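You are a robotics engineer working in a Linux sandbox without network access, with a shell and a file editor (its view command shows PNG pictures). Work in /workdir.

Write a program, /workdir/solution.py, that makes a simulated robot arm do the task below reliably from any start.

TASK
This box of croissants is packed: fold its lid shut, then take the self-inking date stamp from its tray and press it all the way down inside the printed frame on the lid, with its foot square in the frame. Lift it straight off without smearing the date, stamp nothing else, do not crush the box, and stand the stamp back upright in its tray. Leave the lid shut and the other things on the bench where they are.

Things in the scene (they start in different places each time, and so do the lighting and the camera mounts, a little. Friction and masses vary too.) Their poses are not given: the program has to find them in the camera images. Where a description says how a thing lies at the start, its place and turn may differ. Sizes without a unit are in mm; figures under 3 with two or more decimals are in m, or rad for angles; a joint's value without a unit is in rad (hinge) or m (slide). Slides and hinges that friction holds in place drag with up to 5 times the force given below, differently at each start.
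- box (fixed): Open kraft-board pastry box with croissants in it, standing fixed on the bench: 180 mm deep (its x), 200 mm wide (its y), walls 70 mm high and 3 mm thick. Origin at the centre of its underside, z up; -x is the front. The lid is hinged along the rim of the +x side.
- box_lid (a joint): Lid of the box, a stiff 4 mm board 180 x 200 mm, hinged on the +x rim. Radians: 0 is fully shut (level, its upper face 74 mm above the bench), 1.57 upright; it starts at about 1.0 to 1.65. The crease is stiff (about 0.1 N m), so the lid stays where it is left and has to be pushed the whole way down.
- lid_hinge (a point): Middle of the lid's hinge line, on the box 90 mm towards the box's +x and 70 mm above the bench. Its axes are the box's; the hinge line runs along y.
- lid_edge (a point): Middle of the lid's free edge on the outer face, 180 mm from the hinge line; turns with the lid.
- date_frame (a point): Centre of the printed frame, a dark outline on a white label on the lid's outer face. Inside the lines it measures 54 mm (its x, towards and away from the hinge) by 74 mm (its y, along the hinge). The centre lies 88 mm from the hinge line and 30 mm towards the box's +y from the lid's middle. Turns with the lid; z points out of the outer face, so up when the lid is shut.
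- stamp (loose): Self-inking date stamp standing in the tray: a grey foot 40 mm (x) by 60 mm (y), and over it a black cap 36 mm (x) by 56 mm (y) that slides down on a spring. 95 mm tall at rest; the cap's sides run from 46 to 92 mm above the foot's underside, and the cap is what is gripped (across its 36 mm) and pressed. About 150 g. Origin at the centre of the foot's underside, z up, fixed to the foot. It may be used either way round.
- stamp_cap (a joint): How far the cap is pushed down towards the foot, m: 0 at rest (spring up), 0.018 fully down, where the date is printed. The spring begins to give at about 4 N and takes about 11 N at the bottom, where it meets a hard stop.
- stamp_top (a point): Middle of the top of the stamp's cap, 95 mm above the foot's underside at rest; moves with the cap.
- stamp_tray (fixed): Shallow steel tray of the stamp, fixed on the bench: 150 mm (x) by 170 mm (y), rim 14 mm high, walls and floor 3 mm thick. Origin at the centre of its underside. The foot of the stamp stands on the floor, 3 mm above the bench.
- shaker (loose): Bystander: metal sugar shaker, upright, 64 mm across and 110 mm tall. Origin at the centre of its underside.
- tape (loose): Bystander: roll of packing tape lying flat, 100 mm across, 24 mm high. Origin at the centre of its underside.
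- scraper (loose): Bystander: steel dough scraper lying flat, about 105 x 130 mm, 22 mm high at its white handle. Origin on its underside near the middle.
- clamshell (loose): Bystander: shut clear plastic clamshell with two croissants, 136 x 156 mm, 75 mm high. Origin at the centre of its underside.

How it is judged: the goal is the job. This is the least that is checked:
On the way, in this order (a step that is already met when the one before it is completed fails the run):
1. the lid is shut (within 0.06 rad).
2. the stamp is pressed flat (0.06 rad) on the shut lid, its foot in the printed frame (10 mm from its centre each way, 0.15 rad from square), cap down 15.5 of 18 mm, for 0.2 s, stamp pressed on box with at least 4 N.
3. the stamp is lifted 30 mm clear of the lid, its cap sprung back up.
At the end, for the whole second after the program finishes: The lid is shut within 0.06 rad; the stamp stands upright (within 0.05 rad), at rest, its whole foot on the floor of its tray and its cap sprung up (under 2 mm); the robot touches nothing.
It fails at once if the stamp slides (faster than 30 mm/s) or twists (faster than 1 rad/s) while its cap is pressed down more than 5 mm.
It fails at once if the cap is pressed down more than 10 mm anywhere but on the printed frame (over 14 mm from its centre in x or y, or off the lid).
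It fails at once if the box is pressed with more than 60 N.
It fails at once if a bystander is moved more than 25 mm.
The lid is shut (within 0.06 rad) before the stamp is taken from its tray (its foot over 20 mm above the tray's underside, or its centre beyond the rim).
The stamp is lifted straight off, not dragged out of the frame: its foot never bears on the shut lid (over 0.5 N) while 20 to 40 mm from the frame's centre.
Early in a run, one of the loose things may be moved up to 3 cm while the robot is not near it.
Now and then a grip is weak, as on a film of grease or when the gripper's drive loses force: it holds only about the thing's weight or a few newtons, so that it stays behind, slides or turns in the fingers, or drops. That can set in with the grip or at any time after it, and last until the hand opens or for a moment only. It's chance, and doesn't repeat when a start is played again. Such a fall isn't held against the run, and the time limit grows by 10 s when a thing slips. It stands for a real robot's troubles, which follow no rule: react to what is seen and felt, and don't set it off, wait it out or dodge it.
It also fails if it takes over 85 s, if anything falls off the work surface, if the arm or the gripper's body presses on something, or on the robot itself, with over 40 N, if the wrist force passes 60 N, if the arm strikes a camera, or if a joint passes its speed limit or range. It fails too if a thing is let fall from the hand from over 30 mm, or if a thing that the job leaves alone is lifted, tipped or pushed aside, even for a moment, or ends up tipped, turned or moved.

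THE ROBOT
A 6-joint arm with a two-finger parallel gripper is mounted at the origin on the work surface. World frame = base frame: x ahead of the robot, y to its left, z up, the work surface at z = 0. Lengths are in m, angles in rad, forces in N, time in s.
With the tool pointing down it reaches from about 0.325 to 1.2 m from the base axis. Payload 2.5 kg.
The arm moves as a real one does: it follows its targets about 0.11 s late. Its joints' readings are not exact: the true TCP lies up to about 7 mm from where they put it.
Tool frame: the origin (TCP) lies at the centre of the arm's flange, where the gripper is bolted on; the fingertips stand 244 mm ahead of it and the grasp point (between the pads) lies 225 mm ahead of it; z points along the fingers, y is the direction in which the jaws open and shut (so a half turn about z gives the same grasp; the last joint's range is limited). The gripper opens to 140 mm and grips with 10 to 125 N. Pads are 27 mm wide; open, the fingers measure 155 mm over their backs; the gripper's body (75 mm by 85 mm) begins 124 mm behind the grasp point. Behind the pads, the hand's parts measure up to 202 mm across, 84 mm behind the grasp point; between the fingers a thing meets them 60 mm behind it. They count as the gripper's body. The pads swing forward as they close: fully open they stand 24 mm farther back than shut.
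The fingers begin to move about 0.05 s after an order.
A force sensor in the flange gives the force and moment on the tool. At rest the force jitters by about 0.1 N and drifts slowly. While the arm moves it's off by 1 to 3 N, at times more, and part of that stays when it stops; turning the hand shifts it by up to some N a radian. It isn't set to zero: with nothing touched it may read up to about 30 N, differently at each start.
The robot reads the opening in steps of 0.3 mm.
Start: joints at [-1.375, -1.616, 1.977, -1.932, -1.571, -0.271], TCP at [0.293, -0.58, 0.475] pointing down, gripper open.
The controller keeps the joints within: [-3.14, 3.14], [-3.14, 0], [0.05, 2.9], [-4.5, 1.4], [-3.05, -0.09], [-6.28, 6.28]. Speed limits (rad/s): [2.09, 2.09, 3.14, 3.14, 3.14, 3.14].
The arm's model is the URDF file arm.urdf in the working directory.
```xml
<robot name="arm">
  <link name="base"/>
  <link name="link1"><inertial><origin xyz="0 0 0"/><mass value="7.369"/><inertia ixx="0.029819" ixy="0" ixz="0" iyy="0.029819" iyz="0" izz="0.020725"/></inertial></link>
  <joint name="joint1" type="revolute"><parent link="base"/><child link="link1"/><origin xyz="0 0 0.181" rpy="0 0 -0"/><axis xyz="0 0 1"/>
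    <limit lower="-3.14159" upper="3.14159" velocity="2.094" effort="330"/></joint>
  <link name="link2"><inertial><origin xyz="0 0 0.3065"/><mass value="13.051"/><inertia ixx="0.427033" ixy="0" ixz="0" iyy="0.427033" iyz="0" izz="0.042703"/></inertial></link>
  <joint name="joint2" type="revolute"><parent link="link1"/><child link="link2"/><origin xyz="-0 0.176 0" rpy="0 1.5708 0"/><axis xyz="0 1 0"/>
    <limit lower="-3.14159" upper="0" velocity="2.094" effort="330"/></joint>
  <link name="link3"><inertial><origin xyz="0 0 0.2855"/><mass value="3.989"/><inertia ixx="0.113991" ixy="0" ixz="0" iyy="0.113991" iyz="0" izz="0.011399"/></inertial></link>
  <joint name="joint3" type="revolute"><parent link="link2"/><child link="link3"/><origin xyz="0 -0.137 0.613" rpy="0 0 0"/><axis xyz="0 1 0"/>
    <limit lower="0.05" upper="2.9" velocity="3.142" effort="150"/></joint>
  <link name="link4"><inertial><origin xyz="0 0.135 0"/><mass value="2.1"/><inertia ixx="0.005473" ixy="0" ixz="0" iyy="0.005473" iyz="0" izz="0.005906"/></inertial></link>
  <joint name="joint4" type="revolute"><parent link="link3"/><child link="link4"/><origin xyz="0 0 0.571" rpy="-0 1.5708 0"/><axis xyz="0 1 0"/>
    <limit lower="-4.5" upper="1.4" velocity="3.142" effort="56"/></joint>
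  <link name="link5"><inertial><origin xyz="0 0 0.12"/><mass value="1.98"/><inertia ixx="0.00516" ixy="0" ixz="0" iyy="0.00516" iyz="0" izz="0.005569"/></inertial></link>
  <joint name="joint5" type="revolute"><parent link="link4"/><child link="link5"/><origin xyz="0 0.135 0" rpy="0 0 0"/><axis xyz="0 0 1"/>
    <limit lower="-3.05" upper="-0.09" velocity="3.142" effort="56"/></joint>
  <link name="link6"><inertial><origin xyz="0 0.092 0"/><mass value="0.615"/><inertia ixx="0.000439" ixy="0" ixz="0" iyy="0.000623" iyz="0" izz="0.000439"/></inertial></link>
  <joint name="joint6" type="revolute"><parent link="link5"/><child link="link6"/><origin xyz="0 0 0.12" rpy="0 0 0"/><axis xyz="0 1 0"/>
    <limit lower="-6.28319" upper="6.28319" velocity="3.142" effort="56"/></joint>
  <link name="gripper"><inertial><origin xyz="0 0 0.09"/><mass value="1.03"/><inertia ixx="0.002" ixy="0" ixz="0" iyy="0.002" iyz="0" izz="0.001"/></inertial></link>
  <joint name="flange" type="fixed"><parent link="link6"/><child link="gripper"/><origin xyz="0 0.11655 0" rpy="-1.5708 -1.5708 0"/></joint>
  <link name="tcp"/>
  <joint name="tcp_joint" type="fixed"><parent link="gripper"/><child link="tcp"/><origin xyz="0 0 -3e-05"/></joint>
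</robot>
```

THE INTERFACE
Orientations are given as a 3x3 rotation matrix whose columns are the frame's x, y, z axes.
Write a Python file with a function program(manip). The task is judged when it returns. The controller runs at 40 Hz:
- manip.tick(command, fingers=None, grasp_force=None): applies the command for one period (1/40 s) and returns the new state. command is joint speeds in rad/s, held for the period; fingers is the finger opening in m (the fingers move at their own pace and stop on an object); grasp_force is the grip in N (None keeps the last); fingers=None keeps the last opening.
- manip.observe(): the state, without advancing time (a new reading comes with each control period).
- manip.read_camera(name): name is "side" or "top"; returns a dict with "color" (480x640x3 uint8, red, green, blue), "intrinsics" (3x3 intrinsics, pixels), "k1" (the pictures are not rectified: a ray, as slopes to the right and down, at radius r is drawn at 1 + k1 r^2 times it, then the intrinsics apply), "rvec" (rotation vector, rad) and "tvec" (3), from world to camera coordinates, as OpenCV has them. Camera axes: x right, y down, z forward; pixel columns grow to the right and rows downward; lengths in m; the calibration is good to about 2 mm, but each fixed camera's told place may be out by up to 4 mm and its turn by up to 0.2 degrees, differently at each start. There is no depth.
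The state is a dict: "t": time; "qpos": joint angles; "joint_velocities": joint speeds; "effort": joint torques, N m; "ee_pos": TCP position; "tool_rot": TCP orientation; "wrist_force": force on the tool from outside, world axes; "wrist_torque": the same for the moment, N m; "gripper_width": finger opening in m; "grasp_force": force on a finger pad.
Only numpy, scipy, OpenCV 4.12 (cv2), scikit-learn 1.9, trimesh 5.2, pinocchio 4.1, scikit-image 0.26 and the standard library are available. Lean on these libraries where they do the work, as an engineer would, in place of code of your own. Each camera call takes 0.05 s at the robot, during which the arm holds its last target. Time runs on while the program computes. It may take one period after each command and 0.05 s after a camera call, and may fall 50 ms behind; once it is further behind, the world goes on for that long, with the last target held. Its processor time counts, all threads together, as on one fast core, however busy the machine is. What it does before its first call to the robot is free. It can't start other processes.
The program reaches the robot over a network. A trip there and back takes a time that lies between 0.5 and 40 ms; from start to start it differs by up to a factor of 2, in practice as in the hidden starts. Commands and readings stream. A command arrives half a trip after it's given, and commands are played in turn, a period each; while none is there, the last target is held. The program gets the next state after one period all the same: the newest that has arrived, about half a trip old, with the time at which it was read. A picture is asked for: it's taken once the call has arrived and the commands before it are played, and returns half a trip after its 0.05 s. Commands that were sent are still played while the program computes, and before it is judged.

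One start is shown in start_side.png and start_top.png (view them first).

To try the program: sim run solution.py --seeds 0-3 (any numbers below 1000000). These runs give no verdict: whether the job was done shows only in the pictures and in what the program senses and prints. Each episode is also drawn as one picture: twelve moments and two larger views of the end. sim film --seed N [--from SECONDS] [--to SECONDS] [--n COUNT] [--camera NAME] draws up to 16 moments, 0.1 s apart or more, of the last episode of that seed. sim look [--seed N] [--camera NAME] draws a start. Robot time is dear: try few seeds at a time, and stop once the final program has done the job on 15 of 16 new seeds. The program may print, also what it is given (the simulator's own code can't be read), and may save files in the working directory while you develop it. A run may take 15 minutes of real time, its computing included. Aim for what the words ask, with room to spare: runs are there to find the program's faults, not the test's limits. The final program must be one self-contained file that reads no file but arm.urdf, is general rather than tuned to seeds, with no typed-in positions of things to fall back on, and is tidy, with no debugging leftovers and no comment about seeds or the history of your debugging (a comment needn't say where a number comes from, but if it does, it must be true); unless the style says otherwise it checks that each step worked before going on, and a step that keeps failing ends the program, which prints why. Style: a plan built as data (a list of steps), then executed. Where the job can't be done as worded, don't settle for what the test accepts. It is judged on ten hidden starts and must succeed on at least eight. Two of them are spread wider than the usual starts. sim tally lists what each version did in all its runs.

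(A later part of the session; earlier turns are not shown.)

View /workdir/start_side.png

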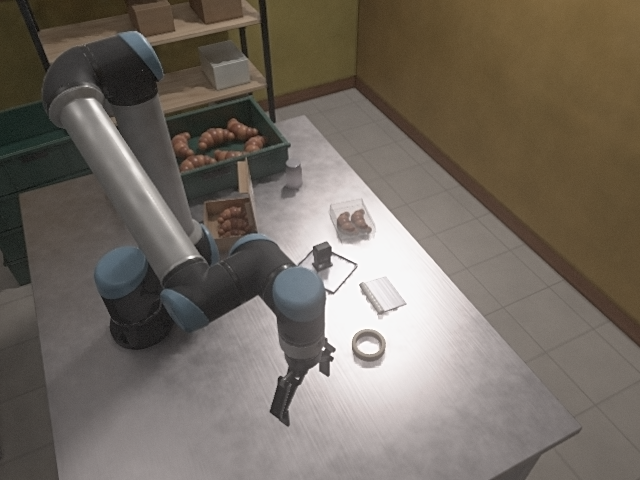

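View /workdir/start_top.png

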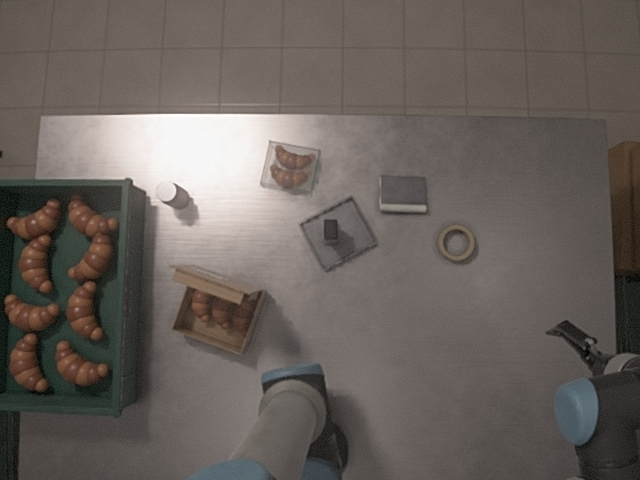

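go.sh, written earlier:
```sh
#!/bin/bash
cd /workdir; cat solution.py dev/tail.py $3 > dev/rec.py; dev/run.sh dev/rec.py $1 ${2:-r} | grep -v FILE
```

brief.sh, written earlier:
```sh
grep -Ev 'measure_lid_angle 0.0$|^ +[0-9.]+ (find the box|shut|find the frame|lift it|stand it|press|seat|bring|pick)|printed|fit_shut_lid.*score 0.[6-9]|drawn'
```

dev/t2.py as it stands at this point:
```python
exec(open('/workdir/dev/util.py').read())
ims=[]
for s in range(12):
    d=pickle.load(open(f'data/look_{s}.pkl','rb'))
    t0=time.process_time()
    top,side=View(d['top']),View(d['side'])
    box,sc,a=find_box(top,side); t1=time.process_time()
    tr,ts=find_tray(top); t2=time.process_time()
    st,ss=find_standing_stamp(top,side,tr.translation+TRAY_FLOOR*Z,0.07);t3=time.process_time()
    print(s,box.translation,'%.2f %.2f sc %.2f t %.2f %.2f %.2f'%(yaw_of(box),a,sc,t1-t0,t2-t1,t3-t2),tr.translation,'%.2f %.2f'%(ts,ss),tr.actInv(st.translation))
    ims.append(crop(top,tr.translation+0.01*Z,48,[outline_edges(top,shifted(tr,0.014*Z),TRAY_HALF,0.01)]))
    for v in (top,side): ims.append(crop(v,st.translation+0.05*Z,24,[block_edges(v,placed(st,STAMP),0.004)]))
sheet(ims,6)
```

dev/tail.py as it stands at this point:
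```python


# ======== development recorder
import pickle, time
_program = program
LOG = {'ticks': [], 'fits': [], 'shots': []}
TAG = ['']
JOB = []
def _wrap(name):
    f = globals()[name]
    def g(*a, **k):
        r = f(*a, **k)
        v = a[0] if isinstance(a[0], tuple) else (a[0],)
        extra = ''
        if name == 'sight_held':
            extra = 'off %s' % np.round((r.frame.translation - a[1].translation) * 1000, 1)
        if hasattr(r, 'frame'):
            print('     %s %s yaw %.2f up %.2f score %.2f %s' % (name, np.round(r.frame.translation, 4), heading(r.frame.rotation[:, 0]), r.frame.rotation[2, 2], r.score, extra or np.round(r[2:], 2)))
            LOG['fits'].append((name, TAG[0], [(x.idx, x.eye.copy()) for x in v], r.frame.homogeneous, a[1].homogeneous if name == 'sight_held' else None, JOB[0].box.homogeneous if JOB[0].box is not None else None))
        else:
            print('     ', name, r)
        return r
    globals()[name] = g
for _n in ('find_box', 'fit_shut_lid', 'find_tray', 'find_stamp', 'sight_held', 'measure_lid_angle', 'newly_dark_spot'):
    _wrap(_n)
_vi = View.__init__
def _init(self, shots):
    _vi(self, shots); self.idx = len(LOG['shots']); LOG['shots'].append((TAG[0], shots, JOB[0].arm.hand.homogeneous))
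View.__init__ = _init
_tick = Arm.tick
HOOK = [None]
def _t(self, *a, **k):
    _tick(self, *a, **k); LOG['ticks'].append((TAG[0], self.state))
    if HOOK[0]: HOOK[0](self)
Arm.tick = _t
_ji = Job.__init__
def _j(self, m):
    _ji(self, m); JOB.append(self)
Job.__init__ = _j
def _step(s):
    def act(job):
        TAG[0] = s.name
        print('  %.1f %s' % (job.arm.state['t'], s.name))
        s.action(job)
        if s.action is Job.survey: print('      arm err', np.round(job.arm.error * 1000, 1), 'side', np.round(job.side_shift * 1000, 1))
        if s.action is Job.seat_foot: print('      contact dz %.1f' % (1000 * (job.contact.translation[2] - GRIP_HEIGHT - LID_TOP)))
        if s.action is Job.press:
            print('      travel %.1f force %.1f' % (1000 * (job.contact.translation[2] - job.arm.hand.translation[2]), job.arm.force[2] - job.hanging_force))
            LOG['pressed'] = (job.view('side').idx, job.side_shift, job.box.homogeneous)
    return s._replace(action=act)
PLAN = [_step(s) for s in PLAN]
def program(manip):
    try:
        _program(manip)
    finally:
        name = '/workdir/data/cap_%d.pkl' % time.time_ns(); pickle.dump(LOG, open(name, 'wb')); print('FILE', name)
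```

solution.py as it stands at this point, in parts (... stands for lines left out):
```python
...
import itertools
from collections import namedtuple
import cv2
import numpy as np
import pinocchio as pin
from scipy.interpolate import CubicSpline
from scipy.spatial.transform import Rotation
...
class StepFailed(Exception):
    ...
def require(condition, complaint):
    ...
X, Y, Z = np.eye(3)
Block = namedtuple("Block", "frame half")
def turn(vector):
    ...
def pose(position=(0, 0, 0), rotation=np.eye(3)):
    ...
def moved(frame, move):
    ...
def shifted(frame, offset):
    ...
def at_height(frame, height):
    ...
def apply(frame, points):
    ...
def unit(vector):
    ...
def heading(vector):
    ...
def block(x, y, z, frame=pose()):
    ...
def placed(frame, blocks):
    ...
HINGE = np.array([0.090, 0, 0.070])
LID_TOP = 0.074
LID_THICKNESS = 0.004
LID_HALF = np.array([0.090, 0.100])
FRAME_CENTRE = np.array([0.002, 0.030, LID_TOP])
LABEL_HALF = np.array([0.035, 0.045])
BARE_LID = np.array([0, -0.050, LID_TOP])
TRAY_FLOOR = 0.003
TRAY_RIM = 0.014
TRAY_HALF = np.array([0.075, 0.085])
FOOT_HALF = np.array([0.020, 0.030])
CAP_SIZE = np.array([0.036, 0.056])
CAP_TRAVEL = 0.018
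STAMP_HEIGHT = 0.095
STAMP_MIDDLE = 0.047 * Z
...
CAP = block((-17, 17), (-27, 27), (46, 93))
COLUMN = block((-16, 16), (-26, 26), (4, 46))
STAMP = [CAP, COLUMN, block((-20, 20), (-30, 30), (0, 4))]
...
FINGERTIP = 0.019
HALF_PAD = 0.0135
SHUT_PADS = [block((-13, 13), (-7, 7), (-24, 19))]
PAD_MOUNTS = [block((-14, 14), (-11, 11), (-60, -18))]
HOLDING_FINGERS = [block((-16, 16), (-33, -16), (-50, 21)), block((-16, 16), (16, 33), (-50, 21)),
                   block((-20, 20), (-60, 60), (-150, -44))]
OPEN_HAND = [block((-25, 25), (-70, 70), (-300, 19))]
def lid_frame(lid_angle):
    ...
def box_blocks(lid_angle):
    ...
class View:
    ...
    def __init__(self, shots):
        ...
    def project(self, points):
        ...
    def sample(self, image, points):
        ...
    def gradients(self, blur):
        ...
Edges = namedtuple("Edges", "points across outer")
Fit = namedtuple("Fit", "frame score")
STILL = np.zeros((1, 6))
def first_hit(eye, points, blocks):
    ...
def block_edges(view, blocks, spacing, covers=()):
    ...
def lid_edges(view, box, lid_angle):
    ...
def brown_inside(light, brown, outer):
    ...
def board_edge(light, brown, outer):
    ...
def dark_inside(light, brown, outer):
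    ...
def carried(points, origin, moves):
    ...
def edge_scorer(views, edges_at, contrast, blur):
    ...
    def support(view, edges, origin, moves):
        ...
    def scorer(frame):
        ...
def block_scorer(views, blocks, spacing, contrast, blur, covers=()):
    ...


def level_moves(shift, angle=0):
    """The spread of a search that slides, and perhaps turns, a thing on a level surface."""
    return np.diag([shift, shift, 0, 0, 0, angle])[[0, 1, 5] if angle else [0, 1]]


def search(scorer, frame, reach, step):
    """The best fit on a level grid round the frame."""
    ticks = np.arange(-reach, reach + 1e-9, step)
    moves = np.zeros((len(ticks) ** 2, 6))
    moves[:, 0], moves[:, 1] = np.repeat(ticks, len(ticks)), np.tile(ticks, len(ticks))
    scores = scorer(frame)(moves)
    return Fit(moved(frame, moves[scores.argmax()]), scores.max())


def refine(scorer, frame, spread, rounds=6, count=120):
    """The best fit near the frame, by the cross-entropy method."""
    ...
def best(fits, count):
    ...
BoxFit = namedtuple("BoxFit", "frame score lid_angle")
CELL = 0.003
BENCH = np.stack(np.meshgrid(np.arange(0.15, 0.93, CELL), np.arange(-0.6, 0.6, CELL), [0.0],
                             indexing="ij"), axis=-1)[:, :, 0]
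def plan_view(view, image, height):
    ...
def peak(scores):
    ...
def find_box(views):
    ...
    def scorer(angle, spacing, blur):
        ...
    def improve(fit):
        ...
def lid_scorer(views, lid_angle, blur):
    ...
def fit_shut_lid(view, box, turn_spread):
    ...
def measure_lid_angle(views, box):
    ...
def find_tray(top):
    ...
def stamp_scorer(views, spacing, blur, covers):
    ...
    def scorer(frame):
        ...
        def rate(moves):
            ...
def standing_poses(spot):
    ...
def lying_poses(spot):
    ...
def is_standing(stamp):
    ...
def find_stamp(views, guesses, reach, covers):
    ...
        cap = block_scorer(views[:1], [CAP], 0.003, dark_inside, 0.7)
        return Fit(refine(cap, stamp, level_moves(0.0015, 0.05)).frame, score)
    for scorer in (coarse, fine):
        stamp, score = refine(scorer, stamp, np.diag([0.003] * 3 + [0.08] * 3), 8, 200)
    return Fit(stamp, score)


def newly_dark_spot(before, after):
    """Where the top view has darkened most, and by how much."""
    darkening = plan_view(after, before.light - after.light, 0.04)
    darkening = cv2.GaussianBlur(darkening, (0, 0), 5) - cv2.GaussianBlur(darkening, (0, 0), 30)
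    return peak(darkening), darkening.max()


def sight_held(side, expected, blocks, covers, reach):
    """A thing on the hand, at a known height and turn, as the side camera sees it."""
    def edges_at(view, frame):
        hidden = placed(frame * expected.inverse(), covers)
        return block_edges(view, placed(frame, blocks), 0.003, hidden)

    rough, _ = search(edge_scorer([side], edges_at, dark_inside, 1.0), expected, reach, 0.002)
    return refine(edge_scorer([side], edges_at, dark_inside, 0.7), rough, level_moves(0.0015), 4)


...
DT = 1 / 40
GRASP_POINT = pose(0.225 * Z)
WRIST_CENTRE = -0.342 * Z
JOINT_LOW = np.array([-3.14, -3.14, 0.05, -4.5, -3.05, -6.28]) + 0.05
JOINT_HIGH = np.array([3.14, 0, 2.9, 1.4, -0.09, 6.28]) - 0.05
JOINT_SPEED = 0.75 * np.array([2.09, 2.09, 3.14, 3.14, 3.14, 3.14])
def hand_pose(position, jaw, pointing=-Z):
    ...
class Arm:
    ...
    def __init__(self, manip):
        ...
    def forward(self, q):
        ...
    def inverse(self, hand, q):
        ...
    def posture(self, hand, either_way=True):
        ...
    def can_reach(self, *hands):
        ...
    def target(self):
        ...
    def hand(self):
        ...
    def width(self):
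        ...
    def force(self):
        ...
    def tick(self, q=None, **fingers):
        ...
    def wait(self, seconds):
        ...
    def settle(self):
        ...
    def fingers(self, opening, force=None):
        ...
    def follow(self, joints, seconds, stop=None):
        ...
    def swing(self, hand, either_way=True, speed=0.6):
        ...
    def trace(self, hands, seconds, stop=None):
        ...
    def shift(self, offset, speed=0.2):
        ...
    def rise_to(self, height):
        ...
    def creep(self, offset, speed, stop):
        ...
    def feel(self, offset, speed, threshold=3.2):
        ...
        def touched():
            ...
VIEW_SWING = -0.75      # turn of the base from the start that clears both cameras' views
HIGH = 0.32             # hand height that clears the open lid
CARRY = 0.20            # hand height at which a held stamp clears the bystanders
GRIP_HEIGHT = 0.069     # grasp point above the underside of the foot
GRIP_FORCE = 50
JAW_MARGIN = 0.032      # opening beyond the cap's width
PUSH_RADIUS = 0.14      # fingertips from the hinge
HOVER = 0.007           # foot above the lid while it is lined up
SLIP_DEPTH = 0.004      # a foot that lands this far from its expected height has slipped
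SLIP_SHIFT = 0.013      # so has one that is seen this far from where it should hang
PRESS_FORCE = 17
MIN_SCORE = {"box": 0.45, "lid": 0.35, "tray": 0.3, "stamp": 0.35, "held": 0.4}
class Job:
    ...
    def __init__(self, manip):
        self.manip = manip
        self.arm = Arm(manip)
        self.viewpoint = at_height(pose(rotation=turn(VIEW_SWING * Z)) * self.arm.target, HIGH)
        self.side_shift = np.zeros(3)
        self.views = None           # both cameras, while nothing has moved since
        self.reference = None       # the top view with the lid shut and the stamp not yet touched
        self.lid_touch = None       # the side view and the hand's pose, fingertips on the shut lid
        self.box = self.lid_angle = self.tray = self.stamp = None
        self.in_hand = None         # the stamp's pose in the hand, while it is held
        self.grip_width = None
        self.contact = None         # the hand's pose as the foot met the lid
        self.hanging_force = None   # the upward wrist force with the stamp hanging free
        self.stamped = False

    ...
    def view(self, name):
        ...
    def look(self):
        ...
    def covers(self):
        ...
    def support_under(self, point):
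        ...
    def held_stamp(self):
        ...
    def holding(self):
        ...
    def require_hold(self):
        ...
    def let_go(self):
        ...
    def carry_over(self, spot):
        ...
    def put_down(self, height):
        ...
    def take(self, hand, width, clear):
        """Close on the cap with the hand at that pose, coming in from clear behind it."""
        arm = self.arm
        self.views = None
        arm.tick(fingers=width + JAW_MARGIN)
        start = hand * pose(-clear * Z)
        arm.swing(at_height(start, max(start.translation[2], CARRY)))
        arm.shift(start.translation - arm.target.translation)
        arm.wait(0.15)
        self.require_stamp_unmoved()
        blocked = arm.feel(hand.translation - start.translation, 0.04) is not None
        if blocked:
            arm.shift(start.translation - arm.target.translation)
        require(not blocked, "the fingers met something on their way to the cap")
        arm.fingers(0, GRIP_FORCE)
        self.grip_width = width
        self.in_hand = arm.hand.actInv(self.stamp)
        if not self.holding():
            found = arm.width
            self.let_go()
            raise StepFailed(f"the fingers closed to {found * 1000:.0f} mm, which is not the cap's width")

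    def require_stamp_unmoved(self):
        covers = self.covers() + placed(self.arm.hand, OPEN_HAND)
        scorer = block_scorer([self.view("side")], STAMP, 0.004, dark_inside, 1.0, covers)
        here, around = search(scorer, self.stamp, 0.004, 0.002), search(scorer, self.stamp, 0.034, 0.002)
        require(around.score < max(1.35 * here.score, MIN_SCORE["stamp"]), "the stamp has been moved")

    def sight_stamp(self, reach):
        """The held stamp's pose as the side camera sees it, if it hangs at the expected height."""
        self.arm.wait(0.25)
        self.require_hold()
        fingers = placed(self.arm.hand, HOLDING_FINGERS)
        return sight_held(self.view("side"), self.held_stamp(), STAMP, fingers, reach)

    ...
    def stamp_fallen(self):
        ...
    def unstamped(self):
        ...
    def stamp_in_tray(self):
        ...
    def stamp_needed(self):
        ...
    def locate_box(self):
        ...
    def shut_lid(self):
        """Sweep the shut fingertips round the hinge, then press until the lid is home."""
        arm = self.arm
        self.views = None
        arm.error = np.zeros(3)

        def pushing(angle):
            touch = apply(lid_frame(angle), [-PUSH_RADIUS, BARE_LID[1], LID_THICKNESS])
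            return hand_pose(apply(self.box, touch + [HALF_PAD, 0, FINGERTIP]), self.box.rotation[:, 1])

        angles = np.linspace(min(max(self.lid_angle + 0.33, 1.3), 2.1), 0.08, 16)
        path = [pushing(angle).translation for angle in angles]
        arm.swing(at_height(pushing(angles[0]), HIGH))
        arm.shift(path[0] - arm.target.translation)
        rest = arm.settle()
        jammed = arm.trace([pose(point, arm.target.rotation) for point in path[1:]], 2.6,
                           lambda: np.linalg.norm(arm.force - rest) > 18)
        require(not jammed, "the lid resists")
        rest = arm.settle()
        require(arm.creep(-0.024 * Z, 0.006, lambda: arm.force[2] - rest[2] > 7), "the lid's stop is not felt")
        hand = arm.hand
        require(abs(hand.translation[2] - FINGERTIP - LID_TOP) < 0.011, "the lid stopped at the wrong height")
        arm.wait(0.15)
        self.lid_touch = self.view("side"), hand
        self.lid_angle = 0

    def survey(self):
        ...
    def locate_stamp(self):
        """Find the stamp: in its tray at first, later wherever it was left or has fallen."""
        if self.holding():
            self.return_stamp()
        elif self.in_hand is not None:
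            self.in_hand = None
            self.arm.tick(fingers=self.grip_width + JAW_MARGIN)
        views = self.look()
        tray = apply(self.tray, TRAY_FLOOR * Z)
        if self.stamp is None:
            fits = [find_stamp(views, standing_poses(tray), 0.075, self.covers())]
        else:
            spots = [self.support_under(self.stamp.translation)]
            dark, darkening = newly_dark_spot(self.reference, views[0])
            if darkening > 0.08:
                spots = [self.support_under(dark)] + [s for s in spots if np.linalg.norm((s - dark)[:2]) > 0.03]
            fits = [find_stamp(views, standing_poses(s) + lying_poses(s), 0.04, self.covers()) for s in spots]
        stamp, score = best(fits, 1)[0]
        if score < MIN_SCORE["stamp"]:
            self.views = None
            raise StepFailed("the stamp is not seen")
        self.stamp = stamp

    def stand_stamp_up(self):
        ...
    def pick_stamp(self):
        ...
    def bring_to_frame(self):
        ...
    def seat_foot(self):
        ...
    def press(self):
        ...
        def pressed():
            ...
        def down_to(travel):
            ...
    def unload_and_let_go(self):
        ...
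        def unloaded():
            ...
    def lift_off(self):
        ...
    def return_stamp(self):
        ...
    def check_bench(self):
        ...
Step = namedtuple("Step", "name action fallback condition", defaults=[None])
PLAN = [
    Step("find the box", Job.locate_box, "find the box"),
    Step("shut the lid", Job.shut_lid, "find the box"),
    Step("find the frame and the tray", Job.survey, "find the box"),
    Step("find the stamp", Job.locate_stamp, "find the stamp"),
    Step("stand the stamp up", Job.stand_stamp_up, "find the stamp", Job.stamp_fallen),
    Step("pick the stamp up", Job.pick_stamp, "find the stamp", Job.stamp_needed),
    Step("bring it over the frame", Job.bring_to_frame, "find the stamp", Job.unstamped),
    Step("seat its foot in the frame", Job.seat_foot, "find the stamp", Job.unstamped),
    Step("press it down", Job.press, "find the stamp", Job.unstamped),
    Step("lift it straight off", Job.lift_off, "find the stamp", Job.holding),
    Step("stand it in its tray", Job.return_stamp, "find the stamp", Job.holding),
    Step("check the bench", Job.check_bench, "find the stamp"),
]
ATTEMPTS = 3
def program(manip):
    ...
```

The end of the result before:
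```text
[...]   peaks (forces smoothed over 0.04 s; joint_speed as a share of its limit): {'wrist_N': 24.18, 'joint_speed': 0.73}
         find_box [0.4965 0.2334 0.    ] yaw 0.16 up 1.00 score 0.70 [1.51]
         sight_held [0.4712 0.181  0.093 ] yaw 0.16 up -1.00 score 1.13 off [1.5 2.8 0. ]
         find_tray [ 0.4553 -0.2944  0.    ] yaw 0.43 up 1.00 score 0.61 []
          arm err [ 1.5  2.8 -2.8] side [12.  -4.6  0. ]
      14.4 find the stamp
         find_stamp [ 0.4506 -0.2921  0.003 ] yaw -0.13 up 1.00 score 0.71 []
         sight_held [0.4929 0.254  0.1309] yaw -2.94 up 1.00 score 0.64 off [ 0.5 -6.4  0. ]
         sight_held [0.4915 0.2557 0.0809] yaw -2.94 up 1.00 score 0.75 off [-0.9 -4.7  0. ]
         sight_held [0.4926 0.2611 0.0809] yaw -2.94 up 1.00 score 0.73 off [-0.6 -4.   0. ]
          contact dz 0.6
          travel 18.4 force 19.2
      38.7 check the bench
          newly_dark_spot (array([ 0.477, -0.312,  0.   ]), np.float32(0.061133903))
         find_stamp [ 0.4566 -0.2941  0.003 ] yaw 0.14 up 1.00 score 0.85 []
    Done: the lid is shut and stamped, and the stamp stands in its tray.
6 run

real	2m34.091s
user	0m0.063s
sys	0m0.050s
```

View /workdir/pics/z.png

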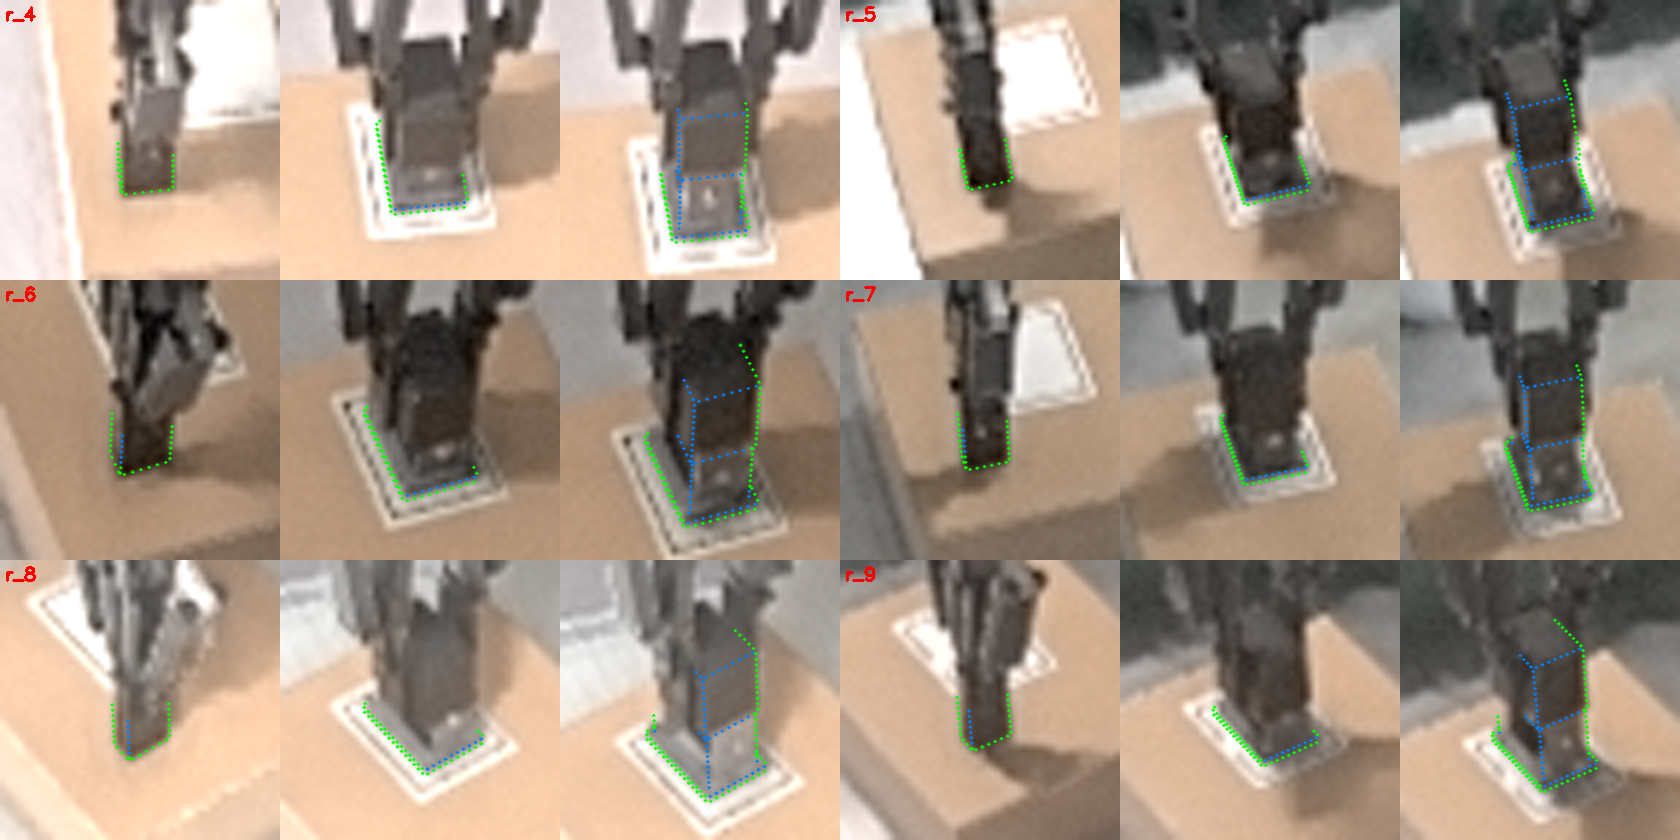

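```bash
cd /workdir; cat > dev/inj_base.py <<'E'

def inject(tag, delay, ticks, opening=0.045):
    st = {'t0': None, 'n': 0}
    raw = None
    def hook(arm):
        if TAG[0].startswith(tag) and st['t0'] is None and JOB[0].in_hand is not None: st['t0'] = arm.state['t']
        if st['t0'] is not None and arm.state['t'] > st['t0'] + delay and st['n'] == 0:
            st['n'] = 1
            orig = arm.manip.tick
            cnt = [0]
            class P:
                def __init__(s, m): s.m = m
                def tick(s, c, fingers=None, grasp_force=None):
                    cnt[0] += 1
                    if cnt[0] == 1: fingers = opening
                    if cnt[0] == 1 + ticks: fingers = 0.0
                    return s.m.tick(c, fingers=fingers, grasp_force=grasp_force)
            arm.manip = P(arm.manip)
            print('   ** injected at %.1f' % arm.state['t'])
    HOOK[0] = hook
E
mk(){ cat dev/inj_base.py > dev/inj_$1.py; echo "$2" >> dev/inj_$1.py; }
mk a "inject('bring',0.6,12)"; mk b "inject('stand it in',0.65,12)"
dev/go.sh 10-11 a dev/inj_a.py | bash dev/brief.sh;  dev/go.sh 2-2 a dev/inj_b.py | bash dev/brief.sh; ls -t pics | head -3
```

```text
seed 10: ran (31.67 s, 1.63 s of it while the program computed)
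  peaks (forces smoothed over 0.04 s; joint_speed as a share of its limit): {'wrist_N': 20.29, 'joint_speed': 0.73}
         find_box [ 0.5149 -0.2039  0.    ] yaw -0.25 up 1.00 score 0.76 [1.48]
         sight_held [ 0.4664 -0.2384  0.093 ] yaw -0.25 up -1.00 score 0.70 off [-1.4  5.2  0. ]
         find_tray [0.4238 0.057  0.    ] yaw 0.33 up 1.00 score 0.67 []
          arm err [-1.4  5.2 -3. ] side [ 1.3 -7.   0. ]
      12.5 find the stamp
         find_stamp [0.4388 0.0956 0.003 ] yaw 0.42 up 1.00 score 0.50 []
    16.5 s: could not pick the stamp up: the stamp has been moved
      16.5 find the stamp
          newly_dark_spot (array([ 0.201, -0.051,  0.   ]), np.float32(0.02093447))
         find_stamp [0.4386 0.0958 0.003 ] yaw 0.41 up 1.00 score 0.50 []
    23.3 s: could not pick the stamp up: the stamp has been moved
      23.3 find the stamp
          newly_dark_spot (array([ 0.201, -0.051,  0.   ]), np.float32(0.019903585))
         find_stamp [0.4387 0.0957 0.003 ] yaw 0.41 up 1.00 score 0.50 []
    30.3 s: could not pick the stamp up: the stamp has been moved
    Giving up: 'pick the stamp up' failed 3 times.
seed 11: ran (50.52 s, 2.48 s of it while the program computed)
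  peaks (forces smoothed over 0.04 s; joint_speed as a share of its limit): {'wrist_N': 23.23, 'joint_speed': 0.73}
         find_box [ 0.3639 -0.2441  0.    ] yaw -0.33 up 1.00 score 0.74 [1.18]
         sight_held [ 0.3092 -0.2751  0.093 ] yaw -0.33 up -1.00 score 1.10 off [-4.7  5.1  0. ]
         find_tray [0.459  0.1104 0.    ] yaw -0.37 up 1.00 score 0.53 []
          arm err [-4.7  5.1 -2.7] side [-4.3 -2.8  0. ]
      11.8 find the stamp
         find_stamp [0.4614 0.105  0.003 ] yaw 2.95 up 1.00 score 0.81 []
       ** injected at 19.8
    20.5 s: could not bring it over the frame: the stamp slipped out of the fingers
      20.5 find the stamp
          newly_dark_spot (array([ 0.456, -0.063,  0.   ]), np.float32(0.5289453))
         find_stamp [ 0.4532 -0.0632  0.    ] yaw 2.65 up 1.00 score 0.92 []
         find_stamp [0.4823 0.0058 0.0117] yaw 2.77 up 0.12 score 0.38 []
         sight_held [ 0.3731 -0.2159  0.1308] yaw -0.33 up 1.00 score 0.77 off [0.1 1.6 0. ]
         sight_held [ 0.3732 -0.2158  0.0808] yaw -0.33 up 1.00 score 0.79 off [0.3 1.6 0. ]
         sight_held [ 0.3731 -0.2172  0.0809] yaw -0.33 up 1.00 score 0.81 off [0.3 2.1 0. ]
          contact dz 0.6
          travel 18.3 force 20.3
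      45.2 check the bench
          newly_dark_spot (array([0.447, 0.132, 0.   ]), np.float32(0.11124819))
         find_stamp [0.4554 0.1089 0.003 ] yaw -0.29 up 1.00 score 0.90 []
    Done: the lid is shut and stamped, and the stamp stands in its tray.
2 run
seed 2: ran (36.98 s, 1.72 s of it while the program computed)
  peaks (forces smoothed over 0.04 s; joint_speed as a share of its limit): {'wrist_N': 22.85, 'joint_speed': 0.73}
         find_box [ 0.5166 -0.0967  0.    ] yaw -0.30 up 1.00 score 0.86 [1.42]
         sight_held [ 0.4724 -0.1282  0.093 ] yaw -0.30 up -1.00 score 1.85 off [4.5 6.  0. ]
         find_tray [0.5512 0.161  0.    ] yaw -0.42 up 1.00 score 0.81 []
          arm err [ 4.5  6.  -2.9] side [ 1.8 -4.1  0. ]
      12.6 find the stamp
         find_stamp [0.5506 0.165  0.003 ] yaw 0.23 up 1.00 score 1.02 []
         sight_held [ 0.5231 -0.0706  0.1309] yaw -0.29 up 1.00 score 1.00 off [-0.7 -0.9  0. ]
         sight_held [ 0.5234 -0.0714  0.0809] yaw -0.29 up 1.00 score 0.93 off [-0.4 -1.7  0. ]
         sight_held [ 0.5235 -0.0709  0.0809] yaw -0.29 up 1.00 score 0.92 off [-0.7 -2.9  0. ]
          contact dz 0.6
          travel 18.4 force 20.8
       ** injected at 31.0
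    31.3 s: could not stand it in its tray: the stamp slipped out of the fingers
      31.3 find the stamp
          newly_dark_spot (array([0.576, 0.183, 0.   ]), np.float32(0.11936512))
         find_stamp [0.5544 0.1634 0.003 ] yaw -0.07 up 1.00 score 1.07 []
         find_stamp [0.5544 0.1633 0.003 ] yaw -0.07 up 1.00 score 1.07 []
      34.3 check the bench
          newly_dark_spot (array([0.576, 0.183, 0.   ]), np.float32(0.11936512))
         find_stamp [0.5544 0.1634 0.003 ] yaw -0.07 up 1.00 score 1.07 []
    Done: the lid is shut and stamped, and the stamp stands in its tray.
1 run
film_26_2.png
film_25_11.png
film_25_10.png
```

```bash
cd /workdir; cat > dev/t5.py <<'E'
exec(open('/workdir/dev/util.py').read())
L=load('a_10')
f=[f for f in L['fits'] if f[0]=='find_stamp'][0]
st=pin.SE3(f[3]); top,side=[getview(L,v) for v in f[2]]
i=[i for i,s in enumerate(L['shots']) if s[0].startswith('pick')][0]
v=getview(L,(i,side.eye)); hand=pin.SE3(L['shots'][i][2])
cov=placed(hand,OPEN_HAND)+placed(pin.SE3(f[5]),box_blocks(0)[:2])
sc=block_scorer([v],STAMP,0.004,dark_inside,1.0,cov)
a,b=search(sc,st,.004,.002),search(sc,st,.034,.002);print(a.score,b.score,b.frame.translation-st.translation)
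sheet([crop(x,st.translation+.05*Z,30,[block_edges(x,placed(s,STAMP),.004,c)],size=450,gain=2.2) for x,s,c in((top,st,()),(side,st,()),(v,st,cov),(v,b.frame,cov))],4)
E
python dev/t5.py
```

View /workdir/pics/z.png

```text
0.24603404 0.35109186 [0.004 0.02  0.   ]
```

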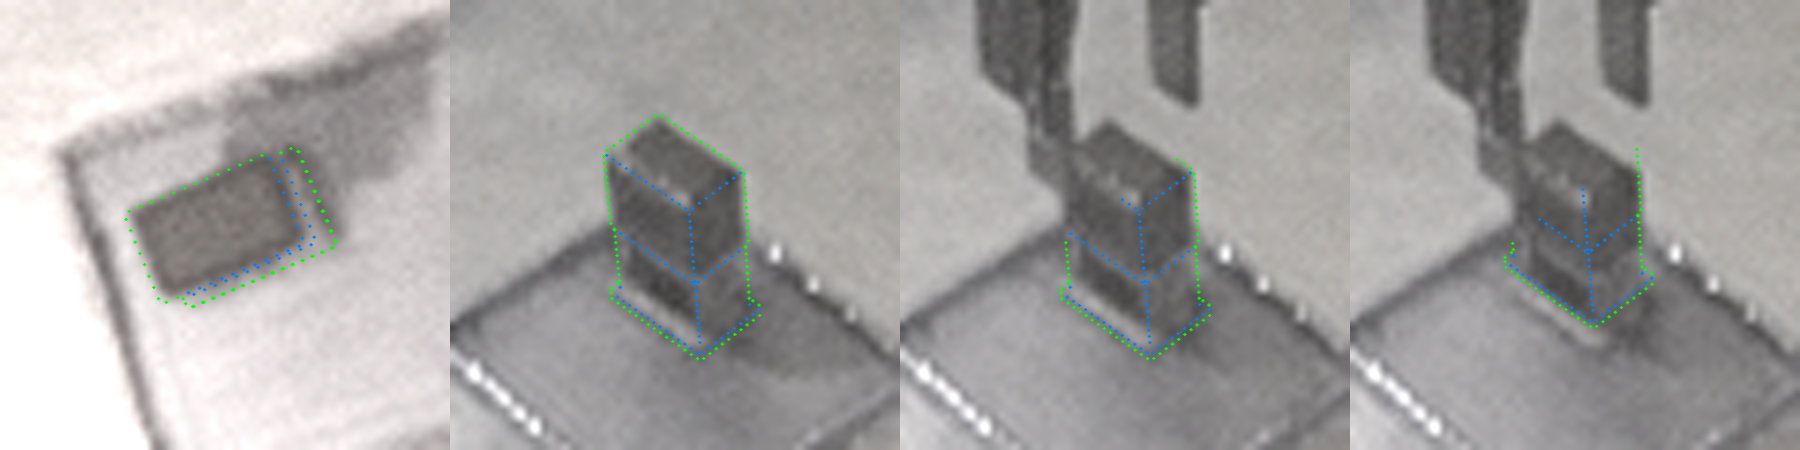

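```bash
cd /workdir; python - <<'E'
s=open('/workdir/solution.py').read()
a=s.index('    def require_stamp_unmoved');b=s.index('    def sight_stamp')
s=s[:a]+s[b:]
s=s.replace('''        arm = self.arm
        self.views = None
        arm.tick(fingers=width + JAW_MARGIN)
''','''        arm, before = self.arm, self.look()[1]
        self.views = None
        arm.tick(fingers=width + JAW_MARGIN)
''')
s=s.replace('''        arm.wait(0.15)
        self.require_stamp_unmoved()
''','''        if not self.approached:
            self.approached = True
            arm.wait(0.15)
            covers = self.covers() + placed(arm.hand, OPEN_HAND)
            require(not has_moved(before, self.view("side"), self.stamp, covers), "the stamp has been moved")
''')
s=s.replace('''        self.stamped = False
''','''        self.approached = False     # whether the hand has been near the stamp
        self.stamped = False
''')
s=s.replace('''def search(scorer, frame, reach, step):
    """The best fit on a level grid round the frame."""
    ticks = np.arange(-reach, reach + 1e-9, step)
    moves = np.zeros((len(ticks) ** 2, 6))
    moves[:, 0], moves[:, 1] = np.repeat(ticks, len(ticks)), np.tile(ticks, len(ticks))
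''','''def grid_moves(reach, step):
    ticks = np.arange(-reach, reach + 1e-9, step)
    moves = np.zeros((len(ticks) ** 2, 6))
    moves[:, 0], moves[:, 1] = np.repeat(ticks, len(ticks)), np.tile(ticks, len(ticks))
    return moves


def search(scorer, frame, reach, step):
    """The best fit on a level grid round the frame."""
    moves = grid_moves(reach, step)
''')
a=s.index('def newly_dark_spot');b=s.index('def sight_held')
s=s[:a]+'''def darkened_spots(before, after):
    """Up to two places where the top view has become darker."""
    darkening = plan_view(after, before.light - after.light, 0.04)
    darkening = cv2.GaussianBlur(darkening, (0, 0), 5) - cv2.GaussianBlur(darkening, (0, 0), 30)
    spots = []
    while len(spots) < 2 and darkening.max() > 0.07:
        spots.append(peak(darkening))
        darkening[np.linalg.norm(BENCH - spots[-1], axis=-1) < 0.06] = 0
    return spots


def has_moved(before, after, stamp, covers):
    """Whether the stamp's patch of the earlier picture now matches clearly better elsewhere."""
    points = apply(stamp, np.random.default_rng(0).uniform([-0.024, -0.034, 0], [0.024, 0.034, 0.1], (500, 3)))
    points = points[first_hit(after.eye, points, covers) > 1]
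    if len(points) < 100:
        return False
    moves = grid_moves(0.034, 0.002)
    old, new = before.sample(before.light, points[None])[0], after.sample(after.light, points + moves[:, None, :3])
    match = unit(new - new.mean(1, keepdims=True)) @ unit(old - old.mean())
    return match.max() > match[np.linalg.norm(moves, axis=1) < 0.005].max() + 0.1


'''+s[b:]
a=s.index('            spots = [self.support_under(self.stamp');b=s.index('            fits = [find_stamp(views, standing_poses(s)')
s=s[:a]+'''            last = self.stamp.translation
            spots = [s for s in darkened_spots(self.reference, views[0]) if np.hypot(*(s - last)[:2]) > 0.025]
            spots = [self.support_under(s) for s in (last, *spots)]
'''+s[b:]
open('/workdir/solution.py','w').write(s)
s=open('/workdir/dev/tail.py').read().replace("'newly_dark_spot'","'darkened_spots','has_moved'")
open('/workdir/dev/tail.py','w').write(s)
E
cat > dev/t6.py <<'E'
exec(open('/workdir/dev/util.py').read())
for n in ['r_%d'%i for i in (1,3,4,5,6,7,8,9)]+['a_10','a_11','a_2']:
    L=load(n)
    f=[f for f in L['fits'] if f[0]=='find_stamp'][0]
    st=pin.SE3(f[3]); top,side=[getview(L,v) for v in f[2]]
    i=[i for i,s in enumerate(L['shots']) if s[0].startswith('pick')][0]
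    v=getview(L,(i,side.eye)); hand=pin.SE3(L['shots'][i][2])
    cov=placed(hand,OPEN_HAND)+placed(pin.SE3(f[5]),box_blocks(0)[:2])
    r=[has_moved(side,v,st,cov)]
    for d in ([.012,0,0],[0,.012,0],[0,-.025,0]):
        v.eye=side.eye+d; r.append(has_moved(side,v,st,cov))
    # false scores
    covers=cov[1:]
    fs=[find_stamp((top,side),standing_poses(np.array(p))+lying_poses(np.array(p)),.04,covers).score for p in ([.55,-.42,0],[.78,-.2,0],[.78,.1,0],[.6,.42,0],apply(pin.SE3(f[5]),FRAME_CENTRE))]
    print(n,[bool(x) for x in r],np.round(fs,2))
E
OMP_NUM_THREADS=1 python dev/t6.py
mk(){ cat dev/inj_base.py > dev/inj_$1.py; echo "$2" >> dev/inj_$1.py; }
mk a "inject('bring',0.75,12)"; dev/go.sh 10-13 a dev/inj_a.py | bash dev/brief.sh
```

```text
r_1 [False, True, True, True] [0.41 0.36 0.33 0.34 0.4 ]
r_3 [False, True, True, True] [0.59 0.48 0.55 0.51 0.47]
r_4 [False, True, True, True] [0.41 0.39 0.4  0.29 0.4 ]
r_5 [False, True, True, True] [0.44 0.34 0.38 0.41 0.35]
r_6 [False, True, True, True] [0.34 0.26 0.38 0.52 0.36]
r_7 [False, True, True, True] [0.47 0.38 0.43 0.44 0.39]
r_8 [False, True, True, True] [0.37 0.36 0.31 0.37 0.36]
r_9 [False, True, True, True] [0.4  0.27 0.37 0.46 0.42]
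a_10 [False, True, True, True] [0.35 0.34 0.26 0.5  0.32]
a_11 [False, True, False, True] [0.37 0.36 0.35 0.36 0.41]
a_2 [False, True, True, True] [0.46 0.37 0.42 0.76 0.47]
seed 10: ran (50.5 s, 3.47 s of it while the program computed)
  peaks (forces smoothed over 0.04 s; joint_speed as a share of its limit): {'wrist_N': 20.46, 'joint_speed': 0.73}
         find_box [ 0.5149 -0.2039  0.    ] yaw -0.25 up 1.00 score 0.76 [1.48]
         sight_held [ 0.4654 -0.2396  0.093 ] yaw -0.25 up -1.00 score 0.72 off [-2.4  4.   0. ]
         find_tray [0.4238 0.057  0.    ] yaw 0.33 up 1.00 score 0.67 []
          arm err [-2.4  4.  -3. ] side [ 1.4 -7.   0. ]
      12.6 find the stamp
         find_stamp [0.4385 0.0958 0.003 ] yaw 0.38 up 1.00 score 0.51 []
          has_moved False
       ** injected at 20.6
    21.3 s: could not bring it over the frame: the stamp slipped out of the fingers
      21.3 find the stamp
          darkened_spots [array([ 0.537, -0.141,  0.   ]), array([ 0.585, -0.177,  0.   ])]
         find_stamp [0.3855 0.1137 0.0413] yaw 1.91 up 0.11 score 0.23 []
         find_stamp [ 0.5278 -0.1216  0.074 ] yaw 2.82 up 1.00 score 0.68 []
         find_stamp [ 0.592  -0.1522  0.0806] yaw 2.54 up 0.23 score 0.36 []
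         sight_held [ 0.5277 -0.1786  0.1309] yaw -0.25 up 1.00 score 0.60 off [ 1.4 -0.4  0. ]
         sight_held [ 0.5262 -0.1787  0.0809] yaw -0.25 up 1.00 score 0.47 off [-0.1 -0.6  0. ]
          contact dz 0.3
          travel 18.3 force 18.9
      44.9 check the bench
          darkened_spots [array([0.426, 0.042, 0.   ]), array([0.474, 0.006, 0.   ])]
         find_stamp [0.4239 0.056  0.003 ] yaw 2.94 up 1.00 score 0.51 []
         find_stamp [0.4975 0.0438 0.0209] yaw -0.17 up -0.08 score 0.30 []
    Done: the lid is shut and stamped, and the stamp stands in its tray.
seed 11: ran (50.19 s, 3.15 s of it while the program computed)
  peaks (forces smoothed over 0.04 s; joint_speed as a share of its limit): {'wrist_N': 23.12, 'joint_speed': 0.73}
         find_box [ 0.3639 -0.2441  0.    ] yaw -0.33 up 1.00 score 0.74 [1.18]
         sight_held [ 0.3093 -0.275   0.093 ] yaw -0.33 up -1.00 score 1.12 off [-4.5  5.1  0. ]
         find_tray [0.459  0.1104 0.    ] yaw -0.37 up 1.00 score 0.53 []
          arm err [-4.5  5.1 -2.7] side [-4.2 -2.8  0. ]
      11.9 find the stamp
         find_stamp [0.4609 0.1018 0.003 ] yaw 2.97 up 1.00 score 0.82 []
          has_moved False
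       ** injected at 20.2
    20.7 s: could not bring it over the frame: the stamp slipped out of the fingers
      20.7 find the stamp
          darkened_spots [array([ 0.444, -0.087,  0.   ]), array([ 0.498, -0.06 ,  0.   ])]
         find_stamp [0.4866 0.0119 0.0426] yaw 2.79 up -0.16 score 0.33 []
         find_stamp [ 0.4406 -0.0892  0.    ] yaw 2.52 up 1.00 score 0.85 []
         find_stamp [ 0.4781 -0.0401  0.0206] yaw -0.63 up 0.06 score 0.52 []
         sight_held [ 0.3729 -0.2167  0.1308] yaw -0.33 up 1.00 score 0.76 off [-0.1  0.8  0. ]
         sight_held [ 0.3729 -0.2167  0.0809] yaw -0.32 up 1.00 score 0.81 off [-0.   0.7  0. ]
          contact dz 0.6
          travel 18.4 force 19.3
      44.9 check the bench
          darkened_spots [array([0.447, 0.132, 0.   ])]
         find_stamp [0.4555 0.1085 0.003 ] yaw -0.29 up 1.00 score 0.89 []
    Done: the lid is shut and stamped, and the stamp stands in its tray.
seed 12: ran (54.18 s, 3.66 s of it while the program computed)
  peaks (forces smoothed over 0.04 s; joint_speed as a share of its limit): {'wrist_N': 21.76, 'joint_speed': 0.73}
         find_box [0.5673 0.2193 0.    ] yaw -0.25 up 1.00 score 0.72 [1.12]
         sight_held [0.5176 0.1829 0.093 ] yaw -0.25 up -1.00 score 1.37 off [-2.5  3.   0. ]
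         find_tray [ 0.5918 -0.0282  0.    ] yaw -0.37 up 1.00 score 0.69 []
          arm err [-2.5  3.  -3.1] side [ 8.7 -3.5  0. ]
      14.5 find the stamp
         find_stamp [ 0.5983 -0.0787  0.003 ] yaw 2.28 up 1.00 score 0.66 []
          has_moved False
       ** injected at 22.4
    23.0 s: could not bring it over the frame: the stamp slipped out of the fingers
      23.0 find the stamp
          darkened_spots [array([0.609, 0.159, 0.   ]), array([0.606, 0.219, 0.   ])]
         find_stamp [ 0.6148 -0.1278  0.0377] yaw 2.74 up 0.06 score 0.29 []
         find_stamp [0.6028 0.1388 0.074 ] yaw 2.72 up 1.00 score 0.83 []
         find_stamp [0.6362 0.2077 0.0964] yaw -0.40 up -0.04 score 0.74 []
         sight_held [0.5787 0.2491 0.1309] yaw -0.23 up 1.00 score 0.82 off [2.4 5.1 0. ]
         sight_held [0.5776 0.247  0.0808] yaw -0.23 up 1.00 score 0.83 off [1.4 2.9 0. ]
         sight_held [0.5768 0.2441 0.0809] yaw -0.23 up 1.00 score 0.83 off [1.7 2.9 0. ]
          contact dz 0.3
          travel 18.4 force 20.5
      48.9 check the bench
          darkened_spots [array([ 0.591, -0.015,  0.   ]), array([0.579, 0.045, 0.   ])]
         find_stamp [ 0.5901 -0.0239  0.003 ] yaw -0.24 up 1.00 score 0.75 []
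         find_stamp [0.6246 0.0451 0.0147] yaw -0.34 up 0.02 score 0.65 []
    Done: the lid is shut and stamped, and the stamp stands in its tray.
seed 13: ran (55.37 s, 3.2 s of it while the program computed)
  peaks (forces smoothed over 0.04 s; joint_speed as a share of its limit): {'wrist_N': 20.98, 'joint_speed': 0.74}
         find_box [0.5887 0.2415 0.    ] yaw -0.19 up 1.00 score 0.67 [1.24]
         sight_held [0.5442 0.2026 0.093 ] yaw -0.19 up -1.00 score 1.59 off [-0.1  3.3  0. ]
         find_tray [ 0.5809 -0.1942  0.    ] yaw -0.47 up 1.00 score 0.47 []
          arm err [-0.1  3.3 -3.1] side [8.  0.5 0. ]
      14.4 find the stamp
         find_stamp [ 0.5815 -0.2282  0.003 ] yaw 0.82 up 1.00 score 0.95 []
          has_moved False
       ** injected at 22.3
    23.4 s: could not bring it over the frame: the stamp slipped out of the fingers
      23.4 find the stamp
          darkened_spots [array([ 0.636, -0.054,  0.   ]), array([ 0.627, -0.114,  0.   ])]
         find_stamp [ 0.5396 -0.2356  0.0131] yaw 0.84 up 0.08 score 0.31 []
         find_stamp [ 0.6324 -0.0511  0.    ] yaw 2.00 up 1.00 score 0.89 []
         find_stamp [ 0.6254 -0.0619  0.    ] yaw 0.36 up 1.00 score 0.55 []
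         sight_held [0.5969 0.2701 0.1309] yaw -0.17 up 1.00 score 0.85 off [ 1.6 -0.3  0. ]
         sight_held [0.5945 0.2691 0.0809] yaw -0.16 up 1.00 score 0.92 off [-0.8 -1.3  0. ]
         sight_held [0.595  0.2705 0.0809] yaw -0.16 up 1.00 score 0.93 off [-1.1 -1.3  0. ]
          contact dz 0.7
          travel 18.3 force 18.0
      50.8 check the bench
          darkened_spots [array([ 0.582, -0.183,  0.   ])]
         find_stamp [ 0.5792 -0.1913  0.003 ] yaw -0.16 up 1.00 score 0.84 []
    Done: the lid is shut and stamped, and the stamp stands in its tray.
4 run
```

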